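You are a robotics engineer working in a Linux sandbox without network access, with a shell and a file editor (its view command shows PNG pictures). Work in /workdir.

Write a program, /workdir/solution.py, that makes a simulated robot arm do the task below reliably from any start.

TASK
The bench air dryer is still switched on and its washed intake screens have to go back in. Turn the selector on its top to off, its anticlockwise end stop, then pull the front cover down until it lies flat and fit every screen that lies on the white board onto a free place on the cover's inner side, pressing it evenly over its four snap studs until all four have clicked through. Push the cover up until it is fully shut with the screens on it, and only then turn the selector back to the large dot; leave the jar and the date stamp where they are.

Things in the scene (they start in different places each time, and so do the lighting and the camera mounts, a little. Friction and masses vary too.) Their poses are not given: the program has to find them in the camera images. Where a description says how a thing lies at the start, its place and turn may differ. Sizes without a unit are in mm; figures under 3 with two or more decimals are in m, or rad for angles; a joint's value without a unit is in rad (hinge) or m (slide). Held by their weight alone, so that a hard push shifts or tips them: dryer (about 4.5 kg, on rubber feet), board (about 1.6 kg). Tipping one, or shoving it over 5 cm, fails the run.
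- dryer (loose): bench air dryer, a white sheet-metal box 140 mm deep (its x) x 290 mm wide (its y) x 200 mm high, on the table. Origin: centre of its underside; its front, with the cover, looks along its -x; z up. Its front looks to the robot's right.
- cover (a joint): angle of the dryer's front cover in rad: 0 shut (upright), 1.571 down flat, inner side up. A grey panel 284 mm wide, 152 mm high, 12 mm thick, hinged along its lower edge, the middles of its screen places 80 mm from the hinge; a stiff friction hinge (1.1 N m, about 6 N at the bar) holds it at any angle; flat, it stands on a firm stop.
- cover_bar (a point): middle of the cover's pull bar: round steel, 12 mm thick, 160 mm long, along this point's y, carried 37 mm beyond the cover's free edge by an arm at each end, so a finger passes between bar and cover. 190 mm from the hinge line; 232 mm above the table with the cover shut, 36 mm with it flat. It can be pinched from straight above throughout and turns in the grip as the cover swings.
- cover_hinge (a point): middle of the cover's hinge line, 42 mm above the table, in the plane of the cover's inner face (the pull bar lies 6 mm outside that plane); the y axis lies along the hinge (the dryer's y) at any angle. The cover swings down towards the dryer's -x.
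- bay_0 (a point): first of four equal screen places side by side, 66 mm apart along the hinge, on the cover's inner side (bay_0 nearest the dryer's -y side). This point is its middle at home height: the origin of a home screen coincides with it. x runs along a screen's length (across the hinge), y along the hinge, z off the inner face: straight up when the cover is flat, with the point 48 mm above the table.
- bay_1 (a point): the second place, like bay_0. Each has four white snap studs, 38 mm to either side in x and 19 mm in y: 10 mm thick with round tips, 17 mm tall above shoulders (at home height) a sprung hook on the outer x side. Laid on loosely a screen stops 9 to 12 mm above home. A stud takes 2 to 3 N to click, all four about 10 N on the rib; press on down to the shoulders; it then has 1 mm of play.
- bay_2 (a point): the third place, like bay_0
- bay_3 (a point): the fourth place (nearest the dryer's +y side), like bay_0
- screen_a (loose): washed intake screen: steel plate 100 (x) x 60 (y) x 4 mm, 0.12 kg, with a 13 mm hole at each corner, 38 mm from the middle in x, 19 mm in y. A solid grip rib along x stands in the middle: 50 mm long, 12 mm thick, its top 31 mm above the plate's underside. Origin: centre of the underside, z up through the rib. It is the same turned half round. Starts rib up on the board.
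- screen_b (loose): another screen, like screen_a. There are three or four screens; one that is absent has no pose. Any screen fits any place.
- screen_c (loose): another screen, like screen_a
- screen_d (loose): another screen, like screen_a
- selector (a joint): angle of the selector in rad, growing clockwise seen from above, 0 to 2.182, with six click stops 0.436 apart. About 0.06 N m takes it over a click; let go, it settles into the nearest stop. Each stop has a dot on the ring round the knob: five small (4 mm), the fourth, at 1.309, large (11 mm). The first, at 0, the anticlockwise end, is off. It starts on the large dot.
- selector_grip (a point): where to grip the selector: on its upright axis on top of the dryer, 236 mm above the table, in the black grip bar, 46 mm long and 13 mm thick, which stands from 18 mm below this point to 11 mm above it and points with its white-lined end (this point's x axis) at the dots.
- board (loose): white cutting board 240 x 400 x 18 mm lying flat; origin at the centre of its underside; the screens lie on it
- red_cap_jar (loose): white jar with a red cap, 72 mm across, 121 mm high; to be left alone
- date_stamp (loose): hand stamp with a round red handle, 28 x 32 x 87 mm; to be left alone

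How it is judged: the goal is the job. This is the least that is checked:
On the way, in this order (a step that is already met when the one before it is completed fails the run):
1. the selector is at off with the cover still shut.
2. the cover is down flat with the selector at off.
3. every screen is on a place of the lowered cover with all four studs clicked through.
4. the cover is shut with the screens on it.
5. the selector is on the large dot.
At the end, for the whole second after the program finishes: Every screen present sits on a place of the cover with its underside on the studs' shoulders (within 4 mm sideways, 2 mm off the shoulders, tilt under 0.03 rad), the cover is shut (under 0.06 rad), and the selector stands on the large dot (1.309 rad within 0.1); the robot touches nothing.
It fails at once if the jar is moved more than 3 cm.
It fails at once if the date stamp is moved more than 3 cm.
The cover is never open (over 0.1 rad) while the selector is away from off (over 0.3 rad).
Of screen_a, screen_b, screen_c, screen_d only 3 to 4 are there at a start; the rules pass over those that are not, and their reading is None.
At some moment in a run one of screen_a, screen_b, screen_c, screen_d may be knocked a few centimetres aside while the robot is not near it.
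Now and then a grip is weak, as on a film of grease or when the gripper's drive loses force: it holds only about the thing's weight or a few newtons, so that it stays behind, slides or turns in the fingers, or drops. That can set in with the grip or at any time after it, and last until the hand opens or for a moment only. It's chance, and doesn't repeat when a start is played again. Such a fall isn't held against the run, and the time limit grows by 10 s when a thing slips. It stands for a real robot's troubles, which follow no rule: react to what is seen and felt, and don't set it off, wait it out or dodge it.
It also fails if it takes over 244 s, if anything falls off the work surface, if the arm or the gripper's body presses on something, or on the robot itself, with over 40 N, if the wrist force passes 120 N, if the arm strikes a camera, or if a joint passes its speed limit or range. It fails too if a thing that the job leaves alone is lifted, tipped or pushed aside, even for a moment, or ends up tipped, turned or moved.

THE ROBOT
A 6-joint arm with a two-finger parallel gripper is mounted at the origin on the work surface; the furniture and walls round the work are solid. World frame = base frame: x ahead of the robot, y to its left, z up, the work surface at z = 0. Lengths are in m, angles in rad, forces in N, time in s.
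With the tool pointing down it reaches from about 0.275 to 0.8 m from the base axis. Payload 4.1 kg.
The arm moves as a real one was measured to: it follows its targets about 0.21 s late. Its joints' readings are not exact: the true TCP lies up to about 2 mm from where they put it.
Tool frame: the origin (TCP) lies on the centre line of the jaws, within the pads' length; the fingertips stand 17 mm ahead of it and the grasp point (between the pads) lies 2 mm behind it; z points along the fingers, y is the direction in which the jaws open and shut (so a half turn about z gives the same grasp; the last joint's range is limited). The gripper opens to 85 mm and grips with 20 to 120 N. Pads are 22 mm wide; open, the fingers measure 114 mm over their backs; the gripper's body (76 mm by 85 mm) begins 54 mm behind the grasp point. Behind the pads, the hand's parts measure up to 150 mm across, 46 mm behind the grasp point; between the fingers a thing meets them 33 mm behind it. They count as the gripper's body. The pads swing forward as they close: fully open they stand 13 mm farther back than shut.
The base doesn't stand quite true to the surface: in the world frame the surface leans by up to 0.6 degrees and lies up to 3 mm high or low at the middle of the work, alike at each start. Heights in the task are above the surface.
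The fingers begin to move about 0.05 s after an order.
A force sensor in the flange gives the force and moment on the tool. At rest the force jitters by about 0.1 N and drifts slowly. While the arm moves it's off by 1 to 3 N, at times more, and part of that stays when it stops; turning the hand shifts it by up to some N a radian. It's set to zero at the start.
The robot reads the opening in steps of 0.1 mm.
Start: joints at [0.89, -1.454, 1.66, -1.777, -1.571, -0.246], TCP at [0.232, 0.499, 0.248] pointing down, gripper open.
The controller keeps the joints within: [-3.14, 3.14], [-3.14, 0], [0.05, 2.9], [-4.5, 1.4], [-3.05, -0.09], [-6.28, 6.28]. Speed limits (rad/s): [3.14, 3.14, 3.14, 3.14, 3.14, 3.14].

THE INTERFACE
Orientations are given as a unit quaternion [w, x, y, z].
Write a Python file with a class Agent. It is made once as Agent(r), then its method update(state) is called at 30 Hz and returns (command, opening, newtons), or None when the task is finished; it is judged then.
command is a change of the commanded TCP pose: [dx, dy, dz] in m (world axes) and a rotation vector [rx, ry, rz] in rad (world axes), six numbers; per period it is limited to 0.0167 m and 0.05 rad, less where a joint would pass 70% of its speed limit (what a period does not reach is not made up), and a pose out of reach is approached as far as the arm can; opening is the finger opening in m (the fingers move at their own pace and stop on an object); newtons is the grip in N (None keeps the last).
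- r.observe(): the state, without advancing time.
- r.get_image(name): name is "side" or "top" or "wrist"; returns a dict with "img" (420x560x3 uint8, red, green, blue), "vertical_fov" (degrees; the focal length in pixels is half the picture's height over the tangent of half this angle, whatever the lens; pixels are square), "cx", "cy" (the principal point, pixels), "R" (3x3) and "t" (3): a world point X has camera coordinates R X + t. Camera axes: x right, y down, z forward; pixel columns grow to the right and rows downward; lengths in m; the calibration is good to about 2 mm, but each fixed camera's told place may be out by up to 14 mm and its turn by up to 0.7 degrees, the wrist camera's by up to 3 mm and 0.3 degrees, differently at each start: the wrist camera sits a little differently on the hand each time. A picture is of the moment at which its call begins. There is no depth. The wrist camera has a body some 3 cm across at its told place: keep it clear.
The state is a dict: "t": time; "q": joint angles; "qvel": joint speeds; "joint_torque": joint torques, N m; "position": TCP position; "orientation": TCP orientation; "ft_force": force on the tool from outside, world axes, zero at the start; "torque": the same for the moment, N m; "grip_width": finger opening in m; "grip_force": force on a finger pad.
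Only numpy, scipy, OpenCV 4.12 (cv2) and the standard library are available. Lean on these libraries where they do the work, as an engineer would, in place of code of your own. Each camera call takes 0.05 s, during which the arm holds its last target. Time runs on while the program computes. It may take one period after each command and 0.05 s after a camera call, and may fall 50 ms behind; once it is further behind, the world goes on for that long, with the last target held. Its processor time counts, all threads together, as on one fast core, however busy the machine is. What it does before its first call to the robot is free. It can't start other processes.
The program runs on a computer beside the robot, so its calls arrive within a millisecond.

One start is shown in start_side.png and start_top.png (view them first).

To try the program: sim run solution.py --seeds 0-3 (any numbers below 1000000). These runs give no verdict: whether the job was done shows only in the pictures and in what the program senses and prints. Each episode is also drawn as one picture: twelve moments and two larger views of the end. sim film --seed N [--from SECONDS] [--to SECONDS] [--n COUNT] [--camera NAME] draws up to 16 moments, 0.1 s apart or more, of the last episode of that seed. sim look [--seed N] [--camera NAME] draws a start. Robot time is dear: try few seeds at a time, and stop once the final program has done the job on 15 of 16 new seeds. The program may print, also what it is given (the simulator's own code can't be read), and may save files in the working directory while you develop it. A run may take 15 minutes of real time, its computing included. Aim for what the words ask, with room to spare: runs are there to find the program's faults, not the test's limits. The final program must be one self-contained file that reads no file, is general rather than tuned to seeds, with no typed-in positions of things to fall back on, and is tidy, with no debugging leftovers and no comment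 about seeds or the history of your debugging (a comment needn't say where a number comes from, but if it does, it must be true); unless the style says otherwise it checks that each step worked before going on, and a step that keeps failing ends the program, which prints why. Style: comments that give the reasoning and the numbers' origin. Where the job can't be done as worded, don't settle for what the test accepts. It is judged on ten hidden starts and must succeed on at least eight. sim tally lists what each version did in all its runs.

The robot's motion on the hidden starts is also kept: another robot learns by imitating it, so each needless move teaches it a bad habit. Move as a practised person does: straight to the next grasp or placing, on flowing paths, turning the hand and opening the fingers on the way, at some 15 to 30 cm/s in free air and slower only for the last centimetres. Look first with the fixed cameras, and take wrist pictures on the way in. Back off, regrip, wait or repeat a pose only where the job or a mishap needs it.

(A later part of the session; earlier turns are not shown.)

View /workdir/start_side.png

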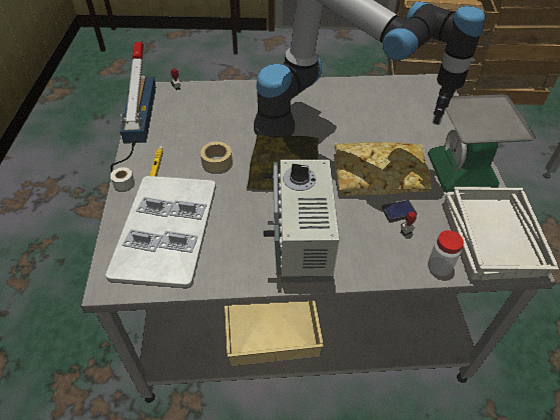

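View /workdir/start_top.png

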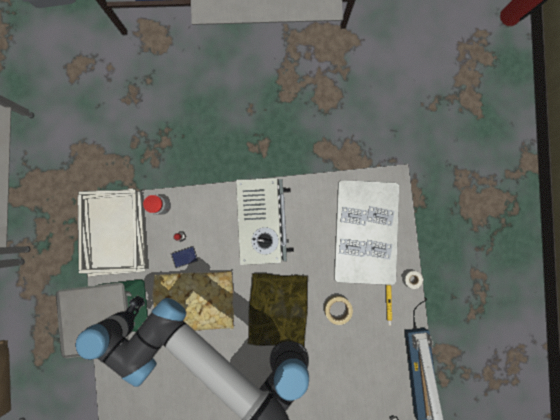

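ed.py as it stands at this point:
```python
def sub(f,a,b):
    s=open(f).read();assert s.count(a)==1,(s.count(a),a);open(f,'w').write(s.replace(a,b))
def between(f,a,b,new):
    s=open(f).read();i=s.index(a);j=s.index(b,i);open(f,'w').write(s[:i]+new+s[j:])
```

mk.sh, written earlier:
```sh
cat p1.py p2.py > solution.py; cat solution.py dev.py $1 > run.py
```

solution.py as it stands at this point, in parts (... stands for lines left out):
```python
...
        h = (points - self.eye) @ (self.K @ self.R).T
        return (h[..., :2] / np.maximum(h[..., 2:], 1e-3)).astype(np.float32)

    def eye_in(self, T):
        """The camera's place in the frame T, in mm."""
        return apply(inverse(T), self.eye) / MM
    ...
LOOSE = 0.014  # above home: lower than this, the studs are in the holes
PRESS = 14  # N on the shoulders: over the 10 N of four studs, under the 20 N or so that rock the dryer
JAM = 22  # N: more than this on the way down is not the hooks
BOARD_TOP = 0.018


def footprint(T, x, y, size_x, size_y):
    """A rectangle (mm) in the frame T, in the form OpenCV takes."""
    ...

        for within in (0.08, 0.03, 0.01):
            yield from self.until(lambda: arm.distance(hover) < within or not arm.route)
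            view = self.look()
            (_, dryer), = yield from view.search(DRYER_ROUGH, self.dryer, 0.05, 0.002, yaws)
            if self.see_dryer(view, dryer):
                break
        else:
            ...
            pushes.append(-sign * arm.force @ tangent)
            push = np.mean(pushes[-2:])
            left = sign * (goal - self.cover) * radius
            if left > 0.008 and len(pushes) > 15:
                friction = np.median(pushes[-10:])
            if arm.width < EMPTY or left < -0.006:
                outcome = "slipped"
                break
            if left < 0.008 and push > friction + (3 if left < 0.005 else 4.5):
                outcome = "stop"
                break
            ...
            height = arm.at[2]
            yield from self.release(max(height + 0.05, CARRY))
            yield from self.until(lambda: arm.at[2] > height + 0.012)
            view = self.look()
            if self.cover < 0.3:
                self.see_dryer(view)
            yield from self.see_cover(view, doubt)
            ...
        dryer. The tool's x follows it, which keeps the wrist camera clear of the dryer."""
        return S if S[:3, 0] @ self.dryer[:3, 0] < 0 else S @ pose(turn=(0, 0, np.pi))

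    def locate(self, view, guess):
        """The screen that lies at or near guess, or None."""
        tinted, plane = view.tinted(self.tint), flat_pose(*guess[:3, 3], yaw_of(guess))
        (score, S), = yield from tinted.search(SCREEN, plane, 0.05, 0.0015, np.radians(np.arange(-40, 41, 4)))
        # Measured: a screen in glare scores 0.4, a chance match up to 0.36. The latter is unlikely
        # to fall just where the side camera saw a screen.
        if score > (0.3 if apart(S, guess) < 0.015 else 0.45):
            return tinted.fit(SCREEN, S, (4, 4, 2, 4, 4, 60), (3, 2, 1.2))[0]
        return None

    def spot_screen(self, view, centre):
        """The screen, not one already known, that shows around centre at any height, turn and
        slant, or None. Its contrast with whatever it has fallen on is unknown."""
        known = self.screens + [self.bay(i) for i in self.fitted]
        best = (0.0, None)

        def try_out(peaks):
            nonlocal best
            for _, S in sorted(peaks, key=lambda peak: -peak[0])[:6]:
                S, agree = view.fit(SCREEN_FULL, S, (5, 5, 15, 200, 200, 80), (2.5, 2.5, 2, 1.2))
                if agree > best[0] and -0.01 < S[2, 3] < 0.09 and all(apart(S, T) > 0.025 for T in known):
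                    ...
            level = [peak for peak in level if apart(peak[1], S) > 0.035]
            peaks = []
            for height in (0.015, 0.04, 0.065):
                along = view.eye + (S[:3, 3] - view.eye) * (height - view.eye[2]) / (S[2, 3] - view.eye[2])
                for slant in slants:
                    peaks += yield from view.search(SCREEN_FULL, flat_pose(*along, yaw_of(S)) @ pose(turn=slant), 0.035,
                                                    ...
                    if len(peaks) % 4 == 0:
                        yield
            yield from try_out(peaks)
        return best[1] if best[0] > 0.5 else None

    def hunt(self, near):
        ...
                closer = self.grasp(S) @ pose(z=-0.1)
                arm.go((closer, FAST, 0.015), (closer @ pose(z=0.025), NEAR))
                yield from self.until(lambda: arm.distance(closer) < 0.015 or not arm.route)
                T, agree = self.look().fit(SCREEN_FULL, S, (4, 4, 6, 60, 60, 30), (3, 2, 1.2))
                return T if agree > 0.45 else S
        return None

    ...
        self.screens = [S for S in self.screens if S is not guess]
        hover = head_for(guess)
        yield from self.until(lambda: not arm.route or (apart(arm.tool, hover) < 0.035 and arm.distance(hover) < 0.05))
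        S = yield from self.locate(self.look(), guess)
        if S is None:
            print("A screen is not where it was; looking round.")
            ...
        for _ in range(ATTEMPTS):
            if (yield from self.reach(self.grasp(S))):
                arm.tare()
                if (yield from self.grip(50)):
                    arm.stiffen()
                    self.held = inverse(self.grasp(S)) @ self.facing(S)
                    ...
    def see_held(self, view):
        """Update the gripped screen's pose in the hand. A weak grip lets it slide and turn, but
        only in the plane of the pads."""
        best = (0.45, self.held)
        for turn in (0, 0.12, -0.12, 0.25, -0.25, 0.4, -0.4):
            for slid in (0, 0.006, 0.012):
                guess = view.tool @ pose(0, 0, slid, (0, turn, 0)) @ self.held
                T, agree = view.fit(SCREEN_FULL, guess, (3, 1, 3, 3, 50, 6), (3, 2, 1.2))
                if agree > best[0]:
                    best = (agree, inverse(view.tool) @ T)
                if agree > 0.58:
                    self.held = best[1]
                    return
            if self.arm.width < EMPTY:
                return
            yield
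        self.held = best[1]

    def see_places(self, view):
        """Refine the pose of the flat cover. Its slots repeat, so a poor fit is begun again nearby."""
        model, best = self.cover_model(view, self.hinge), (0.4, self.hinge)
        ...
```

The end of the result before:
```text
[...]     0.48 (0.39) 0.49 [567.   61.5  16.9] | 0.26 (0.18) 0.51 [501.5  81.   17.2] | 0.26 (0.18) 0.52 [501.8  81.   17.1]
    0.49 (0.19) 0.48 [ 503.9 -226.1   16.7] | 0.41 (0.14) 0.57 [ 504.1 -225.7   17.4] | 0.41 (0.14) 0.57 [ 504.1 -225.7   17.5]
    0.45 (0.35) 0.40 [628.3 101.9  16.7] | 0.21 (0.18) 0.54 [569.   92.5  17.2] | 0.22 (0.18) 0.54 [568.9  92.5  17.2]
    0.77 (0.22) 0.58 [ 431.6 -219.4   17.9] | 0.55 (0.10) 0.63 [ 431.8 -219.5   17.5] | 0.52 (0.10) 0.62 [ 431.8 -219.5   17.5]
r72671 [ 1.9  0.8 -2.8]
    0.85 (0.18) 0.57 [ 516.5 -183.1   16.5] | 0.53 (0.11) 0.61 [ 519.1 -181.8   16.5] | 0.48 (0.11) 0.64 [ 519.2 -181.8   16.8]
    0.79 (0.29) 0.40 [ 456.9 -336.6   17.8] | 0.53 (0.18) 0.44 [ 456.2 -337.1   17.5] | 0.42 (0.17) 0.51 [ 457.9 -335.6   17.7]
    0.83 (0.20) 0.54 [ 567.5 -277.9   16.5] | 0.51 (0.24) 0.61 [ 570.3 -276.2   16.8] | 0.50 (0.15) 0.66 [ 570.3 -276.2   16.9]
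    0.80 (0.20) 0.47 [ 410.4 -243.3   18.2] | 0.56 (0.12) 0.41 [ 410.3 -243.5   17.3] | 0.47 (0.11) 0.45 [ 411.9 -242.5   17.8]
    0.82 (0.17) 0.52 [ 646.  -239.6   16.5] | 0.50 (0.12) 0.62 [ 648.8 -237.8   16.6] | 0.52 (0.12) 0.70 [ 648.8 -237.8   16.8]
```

```bash
cd /workdir; python3 - <<'E'
from ed import *
between('p2.py','    def locate(','    def spot_screen','''    def locate(self, view, guess):
        """The screen that lies on the board at or near guess, or None."""
        plane = flat_pose(*guess[:3, 3], yaw_of(guess))
        (score, S), = yield from view.search(SCREEN_FULL, plane, 0.05, 0.0015, np.radians(np.arange(-40, 41, 4)))
        if score < 0.3:  # measured: a screen scores over 0.4, even in glare, and a chance match under 0.25
            return None
        return view.fit(SCREEN_FULL, S, LYING, (3, 2, 1.2))[0]

    def lying_level(self, view, S, agree):
        """A free fit tells height and slant poorly; prefer lying on the board or table if that fits too."""
        for height in (self.board[2, 3] + BOARD_TOP, self.board[2, 3]):
            if abs(S[2, 3] - height) < 0.009 and tilt_of(S) < 0.15:
                T, level_agree = view.fit(SCREEN_FULL, flat_pose(*view.at_height(S[:3, 3], height), yaw_of(S)),
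                                          LYING, (3, 2, 1.2))
                if level_agree > agree - 0.1:
                    return T
        return S

''')
sub('p1.py','''    def eye_in(self, T):''','''    def at_height(self, point, height):
        """The point at that height which shows at the same place in the picture."""
        return self.eye + (point - self.eye) * (height - self.eye[2]) / (point[2] - self.eye[2])

    def eye_in(self, T):''')
sub('p2.py','''along = view.eye + (S[:3, 3] - view.eye) * (height - view.eye[2]) / (S[2, 3] - view.eye[2])''','''along = view.at_height(S[:3, 3], height)''')
sub('p2.py','return best[1] if best[0] > 0.5 else None','return self.lying_level(view, best[1], best[0]) if best[0] > 0.5 else None')
sub('p2.py','''                T, agree = self.look().fit(SCREEN_FULL, S, (4, 4, 6, 60, 60, 30), (3, 2, 1.2))
                return T if agree > 0.45 else S''','''                view = self.look()
                T, agree = view.fit(SCREEN_FULL, S, (4, 4, 6, 60, 60, 30), (3, 2, 1.2))
                return self.lying_level(view, T, agree) if agree > 0.45 else S''')
sub('p2.py','self.locate(self.look(), guess)','self.locate(self.look().tinted(self.tint), guess)')
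sub('p2.py','BOARD_TOP = 0.018\n','BOARD_TOP = 0.018\nLYING = (4, 4, 2, 4, 4, 60)  # slack in the pose of a screen known to lie flat\n')
between('p2.py','        best = (0.45, self.held)','    def see_places','''        best = (0.45, self.held)
        # It hangs below the grip, so it rarely turns; a turn is believed only if nothing else fits.
        for turn in (0, 0.12, -0.12, 0.25, -0.25, 0.4, -0.4):
            for slid in (0, 0.006, 0.012):
                guess = view.tool @ pose(0, 0, slid, (0, turn, 0)) @ self.held
                T, agree = view.fit(SCREEN_FULL, guess, (3, 1, 3, 3, 50 if turn else 12, 6), (3, 2, 1.2))
                best = max(best, (agree, inverse(view.tool) @ T), key=lambda fit: fit[0])
                if agree > 0.65:
                    break
            if best[0] > 0.58 or self.arm.width < EMPTY:
                break
            yield
        self.held = best[1]

''')
sub('p2.py','self.grip(50)','self.grip(40)')
sub('p2.py','if left > 0.008 and len','if left > 0.014 and len')
sub('p2.py','if left < 0.008 and push > friction + (3 if left < 0.005 else 4.5):','if left < (0.012 if goal == FLAT else 0.008) and push > friction + (3 if left < 0.006 else 3.8):')
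E
sh mk.sh; sed -n '/^# -* the job/,$p' solution.py
```

```bash
cd /workdir; cat > spd.py <<'E'
import pickle,numpy as np,cv2,sys
log=pickle.load(open(f'd/{sys.argv[1]}.pkl','rb'))[0]
t=np.array([l[0]['t'] for l in log]);P=np.array([l[0]['position'] for l in log]);v=np.linalg.norm(np.diff(P,axis=0),axis=1)/np.diff(t)
im=np.full((1000,1800,3),255,np.uint8);X=(t/t[-1]*1780).astype(int)
for y in (0,.1,.2,.3): cv2.line(im,(0,int(390-y*1200)),(1800,int(390-y*1200)),(200,200,200))
cv2.polylines(im,[np.c_[X[1:],390-v*1200].astype(np.int32)],0,(0,0,200));cv2.polylines(im,[np.c_[X,390-P[:,2]*1200].astype(np.int32)],0,(200,0,0))
cv2.polylines(im,[np.c_[X,[390-l[0]['grip_width']*1200 for l in log]].astype(np.int32)],0,(0,150,0))
cv2.polylines(im,[np.c_[850-P[:,1]*1600,980-P[:,2]*1600].astype(np.int32)],0,(0,0,0))
cv2.imwrite('d/o.png',im)
E
python3 spd.py r80067
```

View /workdir/d/o.png

```text
# ---------------------------------------------------------------------------- the job

ATTEMPTS = 4
JAWS_OPEN = 0.034  # 11 mm beside a rib or bar, and narrow enough for the gap behind the bar
KNOB_HEIGHT = 0.240  # of the TCP: fingertips 5 mm above the foot of the selector's grip bar
OVER_DRYER = 0.282  # of the TCP: fingertips 18 mm above the selector
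RIB_HEIGHT = 0.027  # of the TCP above a screen's underside: fingertips 6 mm above the plate
CARRY = 0.122  # of the TCP: a carried screen passes 16 mm above the ribs of fitted ones
LOOSE = 0.014  # above home: lower than this, the studs are in the holes
PRESS = 14  # N on the shoulders: over the 10 N of four studs, under the 20 N or so that rock the dryer
JAM = 22  # N: more than this on the way down is not the hooks
BOARD_TOP = 0.018
LYING = (4, 4, 2, 4, 4, 60)  # slack in the pose of a screen known to lie flat


def footprint(T, x, y, size_x, size_y):
    """A rectangle (mm) in the frame T, in the form OpenCV takes."""
    return tuple(apply(T, (x * MM, y * MM, 0))[:2] / MM), (size_x, size_y), np.degrees(yaw_of(T))


def overlap(these, those):
    return any(cv2.rotatedRectangleIntersection(a, b)[0] != cv2.INTERSECT_NONE for a in these for b in those)


def corners(xs, ys, zs):
    return np.array([(x, y, z) for x in xs for y in ys for z in zs]) * MM


class Agent:
    """The job is written as generators: each yield is one control period."""

    def __init__(self, r):
        self.r = r
        self.arm = Arm()
        self.mount_error = np.zeros(3)  # of the wrist camera, in the tool frame
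        self.side_error = np.zeros(3)  # of places seen by the side camera
        self.tint = np.zeros(3)  # the hue that tells the board from the screens
        self.dryer = self.hinge = self.board = None
        self.selector, self.cover = LARGE_DOT, 0.0  # angles as last seen
        self.screens = []  # poses of those still to be fitted
        self.held = None  # pose of the gripped screen in the tool frame
        self.fitted = []  # numbers of the places taken
        self.job = self.run()

    def update(self, state):
        self.arm.read(state)
        try:
            next(self.job)
        except StopIteration:
            return None
        except Failed as reason:
            print(f"Giving up at {state['t']:.1f} s: {reason}")
            return None
        return self.arm.command()

    def run(self):
        yield from self.start()
        yield from self.turn_selector(0.0, meanwhile=self.survey)
        yield from self.open_cover()
        yield from self.fit_screens()
        yield from self.shut_cover()
        yield from self.turn_selector(LARGE_DOT)
        yield from self.arrive()
        print(f"Done at {self.arm.time:.1f} s: {len(self.fitted)} screens fitted, cover shut, dryer on.")

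    # ---- waiting and gripping

    def until(self, condition, timeout=8.0):
        end = self.arm.time + timeout
        while not condition() and self.arm.time < end:
            yield

    def arrive(self, within=1.5 * MM):
        arm = self.arm
        yield from self.until(lambda: not arm.route, 20)
        yield from self.until(lambda: norm((arm.sent - arm.at) * WEIGHTS) < within, 0.5)

    def grip(self, newtons):
        """Close on a grip, letting it centre the hand; True if something is between the pads."""
        arm = self.arm
        arm.opening, arm.newtons, arm.soft, arm.guard = 0.0, newtons, np.eye(3), None
        widths = [np.inf] * 3
        while widths[-3] - arm.width > 0.4 * MM or (arm.width > 0.02 and len(widths) < 25):
            widths.append(arm.width)
            yield
        return EMPTY < arm.width < 0.018

    def release(self, height):
        """Let go and start to back out along the fingers, up to the given height."""
        arm = self.arm
        arm.stiffen()
        arm.opening = JAWS_OPEN
        yield from self.until(lambda: arm.width > 0.017, 0.6)
        here = tool_pose(arm.target)
        arm.go((here @ pose(z=-max(height - here[2, 3], 0.01)), FAST, 0.015))

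    def reach(self, grasp):
        """Come in along the fingers, slowly for the last 12 mm; False if something is in the way."""
        arm = self.arm
        arm.go((grasp @ pose(z=-0.035), FAST, 0.012), (grasp @ pose(z=-0.012), NEAR), (grasp, SLOW))
        yield from self.until(lambda: arm.distance(grasp) < 0.04)
        arm.tare(guard=14)
        yield from self.arrive(2.5 * MM)
        return not arm.bumped

    def level(self, T, height, turn=0.0):
        """The tool pointing straight down over the frame T, at a height above the table."""
        return flat_pose(*T[:2, 3], self.dryer[2, 3] + height, yaw_of(T) + turn) @ DOWN

    # ---- looking

    def look(self):
        """A wrist picture, corrected for the mount, with the hand's own parts left out."""
        tool = measured_tool(self.r.observe())
        view = View(self.r.get_image("wrist"))
        view.tool = tool
        view.eye = view.eye - tool[:3, :3] @ self.mount_error
        half = self.arm.width / 2 / MM
        tip = 18 - 13 * (half / 42.5) ** 2  # the pads swing back as they open
        for s in (-1, 1):
            view.hide(apply(tool, corners((-12, 12), (s * (half - 1), s * (half + 12)), (tip, tip - 40))))
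            view.hide(apply(tool, np.vstack([corners((-18, 18), (s * half, s * (half + 22)), (tip - 38,)),
                                             corners((-20, 20), (s * 15, s * 75), (-55,))])))
        return view

    def start(self):
        """Find the dryer from above, set off towards it, and find the screens on the way."""
        arm = self.arm
        # The open pads are at a known place on the hand, so they show how the camera sits.
        pads, agree = View(self.r.get_image("wrist")).fit(
            PADS, arm.tool, (4, 4, 4, 0.01, 0.01, 0.01), (6, 3, 1.5, 1))
        if agree > 0.4:
            self.mount_error = (inverse(arm.tool) @ pads)[:3, 3]
        # The search covers the arm's reach ahead; the dryer's front looks to the right.
        yaws = np.pi / 2 + np.radians(np.arange(-42, 43, 3))
        top = View(self.r.get_image("top"))
        (score, dryer), = yield from top.search(DRYER_ROUGH, pose(x=0.5), 0.4, 0.004, yaws)
        if score < 0.45:
            raise Failed("the top camera does not show the dryer")
        self.dryer = top.fit(DRYER_FINE, dryer, (10, 10, 0.1, 0.1, 0.1, 50), (5, 3))[0]
        arm.opening = 0.045
        hover = self.knob_grasp(0.33)
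        # Rise as the flight begins: at the start the fingertips are lower than the selector.
        climb = tool_pose(0.8 * arm.at + 0.2 * coordinates(hover))
        climb[2, 3] = 0.31
        arm.go((climb, FAST, 0.06), (hover, FAST, 0.03), (self.knob_grasp(0.31), NEAR))

        side = View(self.r.get_image("side"))
        yaws = np.radians(np.arange(-6, 7, 2))
        (_, dryer_from_side), = yield from side.search(DRYER_ROUGH, self.dryer, 0.07, 0.002, yaws)
        (score, self.board), = yield from side.search(
            BOARD, self.dryer @ pose(x=-0.4), 0.3, 0.006, np.radians(np.arange(0, 180, 3)))
        if score < 0.45:
            raise Failed("the side camera does not show the board")
        yield from self.survey(side)
        self.learn_tint(side)

        for within in (0.08, 0.03, 0.01):
            yield from self.until(lambda: arm.distance(hover) < within or not arm.route)
            view = self.look()
            (_, dryer), = yield from view.search(DRYER_ROUGH, self.dryer, 0.05, 0.002, yaws)
            if self.see_dryer(view, dryer):
                break
        else:
            raise Failed("the wrist camera does not show the dryer")
        # The dryer, seen by both, ties the side camera to the more exact wrist camera.
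        self.side_error = dryer_from_side[:3, 3] - self.dryer[:3, 3]
        self.board, *self.screens = (pose(*-self.side_error) @ T for T in [self.board, *self.screens])

    def see_dryer(self, view, guess=None):
        guess = self.dryer if guess is None else guess
        dryer, agree = view.fit(DRYER_FINE, guess, (5, 5, 3, 4, 4, 25), (5, 2.5, 1.5))
        if agree > 0.5:
            self.dryer = flat_pose(*dryer[:3, 3], yaw_of(dryer))
            self.dryer[:3, 3] += (dryer[:3, 2] - (0, 0, 1)) * 0.2  # keeps the top where it was seen
            self.hinge = self.dryer @ pose(*HINGE)
        return agree > 0.5

    def learn_tint(self, side):
        """Steel and board differ faintly in hue. That tells a plate's edge from the fringe of
        shadow beside it, and shows it where glare makes it as bright as the board."""
        if self.screens:
            steel = corners((-46, -40, -34, 34, 40, 46), (-6, 0, 6), (4,))
            beside = corners(range(-40, 41, 10), (-42, 42), (0,))
            plate, board = (side.hue_at(np.vstack([apply(S, p) for S in self.screens])) for p in (steel, beside))
            self.tint = 3.5 * (board - plate) / max(norm(board - plate), 0.03)  # as noisy as the brightness

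    def survey(self, side=None):
        """Update the list of screens on the board from the side camera."""
        side = (side or View(self.r.get_image("side"))).tinted(self.tint)
        side.eye = side.eye - self.side_error
        peaks = yield from side.search(SCREEN, raised(self.board, BOARD_TOP), 0.19, 0.002,
                                       np.radians(np.arange(0, 180, 4)), count=6)
        # Measured: screens score over 0.52 and other things on the board under 0.45, or up to 0.5 once
        # cover and hand are near. From then on it takes a clearer match to add one to the count.
        clear = 0.55 if self.cover > 1 and len(self.screens) + len(self.fitted) >= 3 else 0.46
        panel = [footprint(self.hinge, -76, 0, 152, 360)] if self.cover > 1 else []  # as it looks from the side
        found = []
        for score, T in peaks:
            x, y, _ = abs(apply(inverse(self.board), T[:3, 3]))
            if (score > (0.46 if len(found) < len(self.screens) else clear) and x < 0.12 and y < 0.2
                    and not overlap([footprint(T, 0, 0, 1, 1)], panel)
                    and not overlap([footprint(T, 0, 0, 88, 48)], [footprint(S, 0, 0, 88, 48) for S in found])):
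                found.append(T)
        # Any that the arm hides just now are kept as they were last seen.
        hidden = sorted(self.screens, key=lambda S: -min((apart(S, T) for T in found), default=0))
        self.screens = (found + hidden)[:max(len(found), len(self.screens))][:4 - len(self.fitted)]

    # ---- selector

    def knob(self, angle):
        return self.dryer @ flat_pose(KNOB[0] * MM, KNOB[1] * MM, 0, OFF_HEADING - angle)

    def knob_grasp(self, height=KNOB_HEIGHT, angle=None):
        """With the camera behind the pointer, off leaves the hand almost turned for the pull bar."""
        return self.level(self.knob(self.selector if angle is None else angle), height, np.pi)

    def see_selector(self, view):
        """The click stop that the white line points at, or None if it is not to be seen."""
        self.see_dryer(view)
        knob = self.knob(0)
        (score, T), = yield from view.search(POINTER, knob, 0.003, 0.0005, -np.arange(-0.1, 2.3, 0.04))
        return 0.4363 * round(-yaw_of(inverse(knob) @ T) / 0.4363) if score > 0.5 else None

    def turn_selector(self, goal, meanwhile=None):
        arm = self.arm
        for _ in range(ATTEMPTS):
            hover = self.knob_grasp(OVER_DRYER)
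            arm.go(*self.rising(OVER_DRYER - 0.01), (hover, FAST, 0.012), (self.knob_grasp(0.27), NEAR))
            yield from self.until(lambda: arm.distance(hover) < 0.025 or not arm.route)
            self.see_dryer(self.look())
            if (yield from self.reach(self.knob_grasp())):
                arm.learn_bias()
                arm.tare()
                if (yield from self.grip(20)):
                    # Off is turned 0.02 rad further, onto the end stop.
                    arm.go((self.knob_grasp(angle=goal or -0.02), 0.22))
                    if meanwhile:
                        yield from meanwhile()
                    yield from self.arrive(4 * MM)
            yield from self.release(OVER_DRYER)
            yield from self.until(lambda: arm.at[2] > self.dryer[2, 3] + KNOB_HEIGHT + 0.006)
            seen = yield from self.see_selector(self.look())
            if seen is None:
                yield from self.arrive()
                seen = yield from self.see_selector(self.look())
            if seen is not None:
                self.selector = seen
                if abs(seen - goal) < 0.1:
                    return
            print(f"The selector is not at {goal:.2f} rad; turning it again.")
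        raise Failed(f"the selector cannot be brought to {goal:.2f} rad")

    def rising(self, height):
        """The leg that takes the hand straight up to a height first, if it is lower."""
        top = tool_pose(self.arm.target)
        if top[2, 3] > self.dryer[2, 3] + height - 0.005:
            return []
        top[2, 3] = self.dryer[2, 3] + height + 0.01
        return [(top, FAST, 0.02)]

    # ---- cover

    def cover_frame(self, angle):
        return self.hinge @ pose(turn=(0, FLAT - angle, 0))

    def bay(self, i):
        return self.hinge @ pose(-0.080, BAY_Y[i] * MM, 0.006)

    def bar_grasp(self, angle, above):
        """Jaws across the bar, camera away from the base, TCP the given height above the bar."""
        return flat_pose(*apply(self.cover_frame(angle), BAR) + (0, 0, above), yaw_of(self.hinge) - np.pi / 2) @ DOWN

    def cover_model(self, view, T):
        eye = view.eye_in(T)
        free = [marks for i, marks in enumerate(BAY_MARKS) if i not in self.fitted]
        return np.vstack([PANEL, pull_bar(eye)] + (free + [stud_tips(eye)] if eye[2] > 30 else []))

    def see_cover(self, view, doubt):
        """Measure the cover's angle, which is within doubt (rad) of self.cover."""
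        best = (-1, self.cover)
        for i, angle in enumerate(np.arange(max(self.cover - doubt, 0), min(self.cover + doubt, FLAT + 0.01), 0.015)):
            T = self.cover_frame(angle)
            slope = view.slopes(np.vstack([PANEL, pull_bar(view.eye_in(T))]), T, np.linspace(-1.5, 1.5, 5) * MM)[1]
            best = max(best, (np.tanh(slope.max(axis=1) / 0.06).sum() / max(len(slope), 50), angle))
            if i % 20 == 19:
                yield
        T = self.cover_frame(best[1])
        T, agree = view.fit(self.cover_model(view, T), T, (2, 2, 2, 4, 60, 6), (4, 2, 1.2))
        x, _, z = (inverse(self.hinge) @ T)[:3, 0]
        self.cover = FLAT - np.arctan2(-z, x)
        if agree > 0.4 and self.cover > 1:
            self.hinge[:2, 3] = T[:2, 3]

    def swing(self, goal, above):
        """Carry the gripped bar along its arc until the stop is felt. Returns "stop", "blocked"
        (resistance short of the stop) or "slipped"; self.cover is where the hand got to.

        The hinge's friction takes about 6 N and some 10 N against a stop rocks the dryer
        (measured), so the stop is met at a creep and told by a small rise over the friction."""
< truncated lines 301-456 >
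... y, 0.002, (0, -slope, 0)), 0.1,
                                                 0.002, np.radians(np.arange(-40, 41, 5)), count=2)
            yield from try_out(wedged)
        # Any slanting screen still gives a weak level match: try slants around each of the best ones.
        slants = [(size * np.cos(a), size * np.sin(a), 0)
                  for size, step in ((0.25, 60), (0.55, 30)) for a in np.radians(np.arange(0, 360, step))]
        for _ in range(4):
            if best[0] > 0.64 or not level:
                break
            S = max(level, key=lambda peak: peak[0])[1]
            level = [peak for peak in level if apart(peak[1], S) > 0.035]
            peaks = []
            for height in (0.015, 0.04, 0.065):
                along = view.at_height(S[:3, 3], height)
                for slant in slants:
                    peaks += yield from view.search(SCREEN_FULL, flat_pose(*along, yaw_of(S)) @ pose(turn=slant), 0.035,
                                                    0.002, np.radians(np.arange(-20, 21, 5)))
                    if len(peaks) % 4 == 0:
                        yield
            yield from try_out(peaks)
        return self.lying_level(view, best[1], best[0]) if best[0] > 0.5 else None

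    def hunt(self, near):
        """Look for a screen that has gone astray around the pose near; its pose, or None."""
        arm = self.arm
        x, y, _ = apply(inverse(self.dryer), near[:3, 3])
        for shift in (0.02, -0.09, 0.11):  # the picture is wide, but short along the way to the cover
            arm.opening = 0.085  # out of the picture
            hover = self.level(self.dryer @ pose(min(x + shift, -0.15), y), 0.19, np.pi)
            arm.go(*self.travel(hover))
            yield from self.arrive(0.01)
            S = yield from self.spot_screen(self.look(), apply(hover, (0.03, 0, 0)))
            arm.opening = JAWS_OPEN
            if S is not None:  # a closer picture on the way in tells the height better
                closer = self.grasp(S) @ pose(z=-0.1)
                arm.go((closer, FAST, 0.015), (closer @ pose(z=0.025), NEAR))
                yield from self.until(lambda: arm.distance(closer) < 0.015 or not arm.route)
                view = self.look()
                T, agree = view.fit(SCREEN_FULL, S, (4, 4, 6, 60, 60, 30), (3, 2, 1.2))
                return self.lying_level(view, T, agree) if agree > 0.45 else S
        return None

    def leaning(self, tool, least):
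        """The tool turned about its TCP: upright if it leans by less than least (rad), and never
        leaning more than 0.1 rad towards the dryer, whose front is 80 mm from the places."""
        c = coordinates(tool)
        about = self.dryer[:2, 1]
        c[3:5] -= about * max(c[3:5] @ about - 0.1, 0)
        c[3:5] *= norm(c[3:5]) > least
        return tool_pose(c)

    def grasp(self, S):
        return self.leaning(self.facing(S) @ pose(z=RIB_HEIGHT) @ DOWN, 0.08)

    def travel(self, goal):
        """The legs to a pose over the board or the flat cover, round the cover if that is shut."""
        if self.cover > 1:
            return [*self.rising(CARRY - 0.01), (goal, FAST, 0.03)]
        x, y, z = apply(inverse(self.dryer), self.arm.target[:3])
        if x < -0.14:
            return [*self.rising(CARRY - 0.01), (goal, FAST, 0.03)]
        out = flat_pose(*apply(self.dryer, (-0.17, y, OVER_DRYER)), yaw_of(goal)) @ DOWN
        return [*self.rising(OVER_DRYER - 0.01), (out, FAST, 0.04), (goal, FAST, 0.03)]

    def find(self, choose):
        """Fly to the screen that choose() names, looking on the way in; its pose, or None."""
        arm = self.arm

        def head_for(guess):  # from 150 mm up the whole screen shows ahead of the fingertips
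            hover = self.level(self.facing(guess), 0.15)
            arm.go(*self.travel(hover), (raised(hover, -0.045), NEAR))
            return hover

        head_for(choose())
        yield from self.survey()  # one may have been knocked since the last look
        guess = choose()
        self.screens = [S for S in self.screens if S is not guess]
        hover = head_for(guess)
        yield from self.until(lambda: not arm.route or (apart(arm.tool, hover) < 0.035 and arm.distance(hover) < 0.05))
        S = yield from self.locate(self.look().tinted(self.tint), guess)
        if S is None:
            print("A screen is not where it was; looking round.")
            S = yield from self.hunt(guess)
        return S

    def pick(self, S):
        """Grip the screen seen at S by its rib; returns its pose."""
        arm = self.arm
        for _ in range(ATTEMPTS):
            if (yield from self.reach(self.grasp(S))):
                arm.tare()
                if (yield from self.grip(40)):
                    arm.stiffen()
                    self.held = inverse(self.grasp(S)) @ self.facing(S)
                    return self.facing(S)
            yield from self.release(CARRY)
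            S = yield from self.recover("The grip on a screen missed.", S)
        raise Failed("a screen cannot be gripped")

    def lift(self, S, height):
        """The legs that lift the gripped screen, first drawing it out from under the cover's bar."""
        here = tool_pose(self.arm.target)
        out = np.zeros(3)
        if tilt_of(S) > 0.4:  # fallen in behind the bar: out the way it went in, up its slope
            out = np.array([0, 0, 1]) - S[2, 2] * S[:3, 2]
            out *= 0.025 / norm(out)
        elif self.cover > 1 and S[2, 3] < self.hinge[2, 3] - 0.018:
            while overlap([footprint(pose(*out) @ S, 0, 0, 100, 60)], self.flat_cover(3)):
                out -= 0.004 * self.dryer[:3, 0]
        legs = []
        if out.any():
            legs = [(raised(here, 0.003), SLOW, 0.002), (raised(pose(*out) @ here, 0.003), SLOW, 0.003)]
            here = pose(*out) @ here
        return legs + [(raised(here, 0.012 + 0.05 * tilt_of(S)), NEAR, 0.008), (self.level(here, height), FAST, 0.025)]

    def spare_spot(self, S):
        """The place on the board nearest to the screen at S that is out of the cover's way."""
        spots = [self.facing(self.board @ pose(x, y, BOARD_TOP))
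                 for x in np.arange(-0.06, 0.061, 0.02) for y in np.arange(-0.16, 0.161, 0.02)]
        taken = [footprint(T, 0, 0, 116, 80) for T in self.screens] + self.flat_cover(12)
        for T in sorted(spots, key=lambda T: apart(T, S)):
            if 0.32 < norm(T[:2, 3]) < 0.76 and not overlap([footprint(T, 0, 0, 100, 60)], taken):
                if not self.in_the_way(T):
                    return T
        raise Failed("the board has no room for a screen that lies in the cover's way")

    def set_aside(self, S):
        """Move the screen seen at S along the board, so that the cover can come down."""
        arm = self.arm
        for _ in range(ATTEMPTS):
            S = yield from self.pick(S)
            spot = self.spare_spot(S)
            down = self.seat(spot)
            # 50 mm up, the plate passes over the ribs of the others. The board is hard: meet it at a creep.
            arm.go(*self.lift(S, 0.095), (raised(down, 0.05), FAST, 0.02), (raised(down, 0.012), NEAR),
                   (raised(down, 0.004), 0.03, 0.001), (raised(down, -0.006), CREEP))
            yield from self.until(lambda: arm.width < EMPTY or (len(arm.route) < 5 and arm.distance(down) < 0.04))
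            arm.tare(guard=4)
            yield from self.until(lambda: arm.width < EMPTY or not arm.route)
            if arm.width > EMPTY:
                yield from self.release(CARRY)
                self.screens.append(spot)
                return
            S = yield from self.recover("A screen has slipped out of the fingers.", arm.last_held)
        raise Failed("a screen cannot be moved out of the cover's way")

    def recover(self, mishap, near):
        print(mishap, "Looking where it lies.")
        self.arm.stiffen()
        S = yield from self.hunt(near)
        if S is None:
            raise Failed("a screen is not to be found rib up")
        return S

    def see_held(self, view):
        """Update the gripped screen's pose in the hand. A weak grip lets it slide and turn, but
        only in the plane of the pads."""
        best = (0.45, self.held)
        # It hangs below the grip, so it rarely turns; a turn is believed only if nothing else fits.
        for turn in (0, 0.12, -0.12, 0.25, -0.25, 0.4, -0.4):
            for slid in (0, 0.006, 0.012):
                guess = view.tool @ pose(0, 0, slid, (0, turn, 0)) @ self.held
                T, agree = view.fit(SCREEN_FULL, guess, (3, 1, 3, 3, 50 if turn else 12, 6), (3, 2, 1.2))
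                best = max(best, (agree, inverse(view.tool) @ T), key=lambda fit: fit[0])
                if agree > 0.65:
                    break
            if best[0] > 0.58 or self.arm.width < EMPTY:
                break
            yield
        self.held = best[1]

    def see_places(self, view):
        """Refine the pose of the flat cover. Its slots repeat, so a poor fit is begun again nearby."""
        model, best = self.cover_model(view, self.hinge), (0.4, self.hinge)
        for x, y in ((0, 0), (3, 0), (-3, 0), (0, 3), (0, -3)):
            T, agree = view.fit(model, self.hinge @ pose(x * MM, y * MM), (3, 3, 1, 4, 8, 6), (3, 2, 1.2))
            if agree > best[0]:
                best = (agree, T)
            if agree > 0.65:
                break
            yield
        middle = pose(-0.080)
        self.hinge = flat_pose(*(best[1] @ middle)[:3, 3], yaw_of(best[1])) @ inverse(middle)

    def seat(self, place):
        """The tool pose that puts the gripped screen at the pose place."""
        tool = self.leaning(self.facing(place) @ inverse(self.held), 0.05)
        tool[:3, 3] = place[:3, 3] - tool[:3, :3] @ self.held[:3, 3]
        return tool

    def press(self, home):
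        """Lower the screen over the studs and press it on. Returns how far above home it stopped."""
        arm = self.arm

        def above():
            return arm.at[2] - home[2, 3]

        if above() > LOOSE:  # line up 4 mm over the studs' tips, which stand 17 mm above home
            arm.go((raised(home, 0.021), NEAR))
            yield from self.until(lambda: above() < 0.030 and apart(arm.tool, home) < 1.5 * MM, 2)
        arm.tare()
        arm.soft = np.diag([1.0, 1.0, 0.0])  # the round tips steer the holes
        # The creep goes on 9 mm past home: a rib that slides brings the fingertips onto the plate after 6.
        arm.go((raised(home, 0.002), 0.03, 0.001), (raised(home, -0.009), CREEP))
        loaded = 0.0
        while arm.route and arm.width > EMPTY:
            push = arm.force[2]
            at_home = above() < 0.002
            loaded = loaded + DT if at_home and push > 9 else 0.0  # a lasting load: the dryer is giving
            if push > (PRESS if at_home else JAM) or loaded > 0.4:
                break
            yield
        arm.halt()
        return above()

    def see_fitted(self, view, i):
        """The pose of the screen on place i if the picture shows that it stands proud, else None."""
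        bay = self.facing(self.bay(i))
        fits = [view.fit(SCREEN_FULL, raised(bay, height), (1.5, 1.5, 4, 60, 60, 15), (2.5, 2, 1.2))
                for height in (0, 0.009)]
        S, agree = max(fits, key=lambda fit: fit[1])
        highest = apply(inverse(bay) @ S, corners((-38, 38), (-19, 19), (0,)))[:, 2].max()
        return S if agree > 0.45 and highest > 0.0065 else None  # a hook not through holds it 9 mm up

    def carry(self, S, i):
        """Bring the gripped screen over place i; the tool pose that seats it, or None if it fell."""
        arm = self.arm
        hover = self.level(self.facing(self.bay(i)), CARRY)
        arm.go(*self.lift(S, CARRY), (hover, FAST, 0.02), (raised(hover, -0.012), NEAR))
        yield from self.until(lambda: arm.width < EMPTY or not arm.route
                              or (len(arm.route) < 3 and arm.distance(hover) < 0.025))
        if arm.width < EMPTY:
            return None
        view = self.look()
        yield from self.see_held(view)
        if arm.width < EMPTY:
            return None
        view.hide(apply(view.tool @ self.held, corners((-52, 52), (-32, 32), (0, 4))))
        yield from self.see_places(view)
        return self.seat(self.bay(i))

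    def fit_screen(self, S):
        """Take the screen seen at S to the nearest free place and press it on."""
        arm = self.arm
        for _ in range(ATTEMPTS + 2):
            S = yield from self.pick(S)
            i = min((i for i in range(4) if i not in self.fitted), key=lambda i: apart(self.bay(i), S))
            bay = self.facing(self.bay(i))
            offset = inverse(bay) @ S
            if norm(offset[:2, 3]) < 0.004 and offset[2, 3] < LOOSE and abs(yaw_of(offset)) < 0.1:
                # Already over the studs; lifting it by a hook that has clicked would raise the cover.
                home = self.seat(flat_pose(*S[:2, 3], bay[2, 3], yaw_of(S)))
            else:
                home = yield from self.carry(S, i)
            if home is not None:
                short = yield from self.press(home)
                if short > LOOSE and arm.width > EMPTY:
                    print("The screen stands on the studs' tips; lifting it to line up again.")
                    arm.stiffen()
                    home = yield from self.carry(bay, i)
                    if home is not None:
                        short = yield from self.press(home)
            if home is None or arm.width < EMPTY:
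                S = yield from self.recover("A screen has slipped out of the fingers.", arm.last_held)
                continue
            leave = arm.at[2] + 0.010
            yield from self.release(CARRY + 0.015)
            yield from self.until(lambda: arm.at[2] > leave, 1)
            S = self.see_fitted(self.look(), i)
            if S is None and short < 0.004:
                self.fitted.append(i)
                return
            if S is None:
                S = yield from self.recover("A screen did not go home.", bay)
            else:
                print("A screen stands proud of its shoulders; pressing it again.")
        raise Failed("a screen does not go onto its studs")

    def fit_screens(self):
        for _ in range(4 + ATTEMPTS):
            if not self.screens and len(self.fitted) < 4:
                yield from self.survey()
            if not self.screens:
                break
            # The farthest first, which makes room to draw out any that lie under the bar.
            S = yield from self.find(lambda: min(self.screens, key=lambda S: S[:3, 3] @ self.dryer[:3, 0]))
            if S is not None:
                yield from self.fit_screen(S)
        else:
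            raise Failed("a screen seen from the side is not where the wrist camera looks")
        if len(self.fitted) < 3:
            raise Failed(f"only {len(self.fitted)} screens were found")
```

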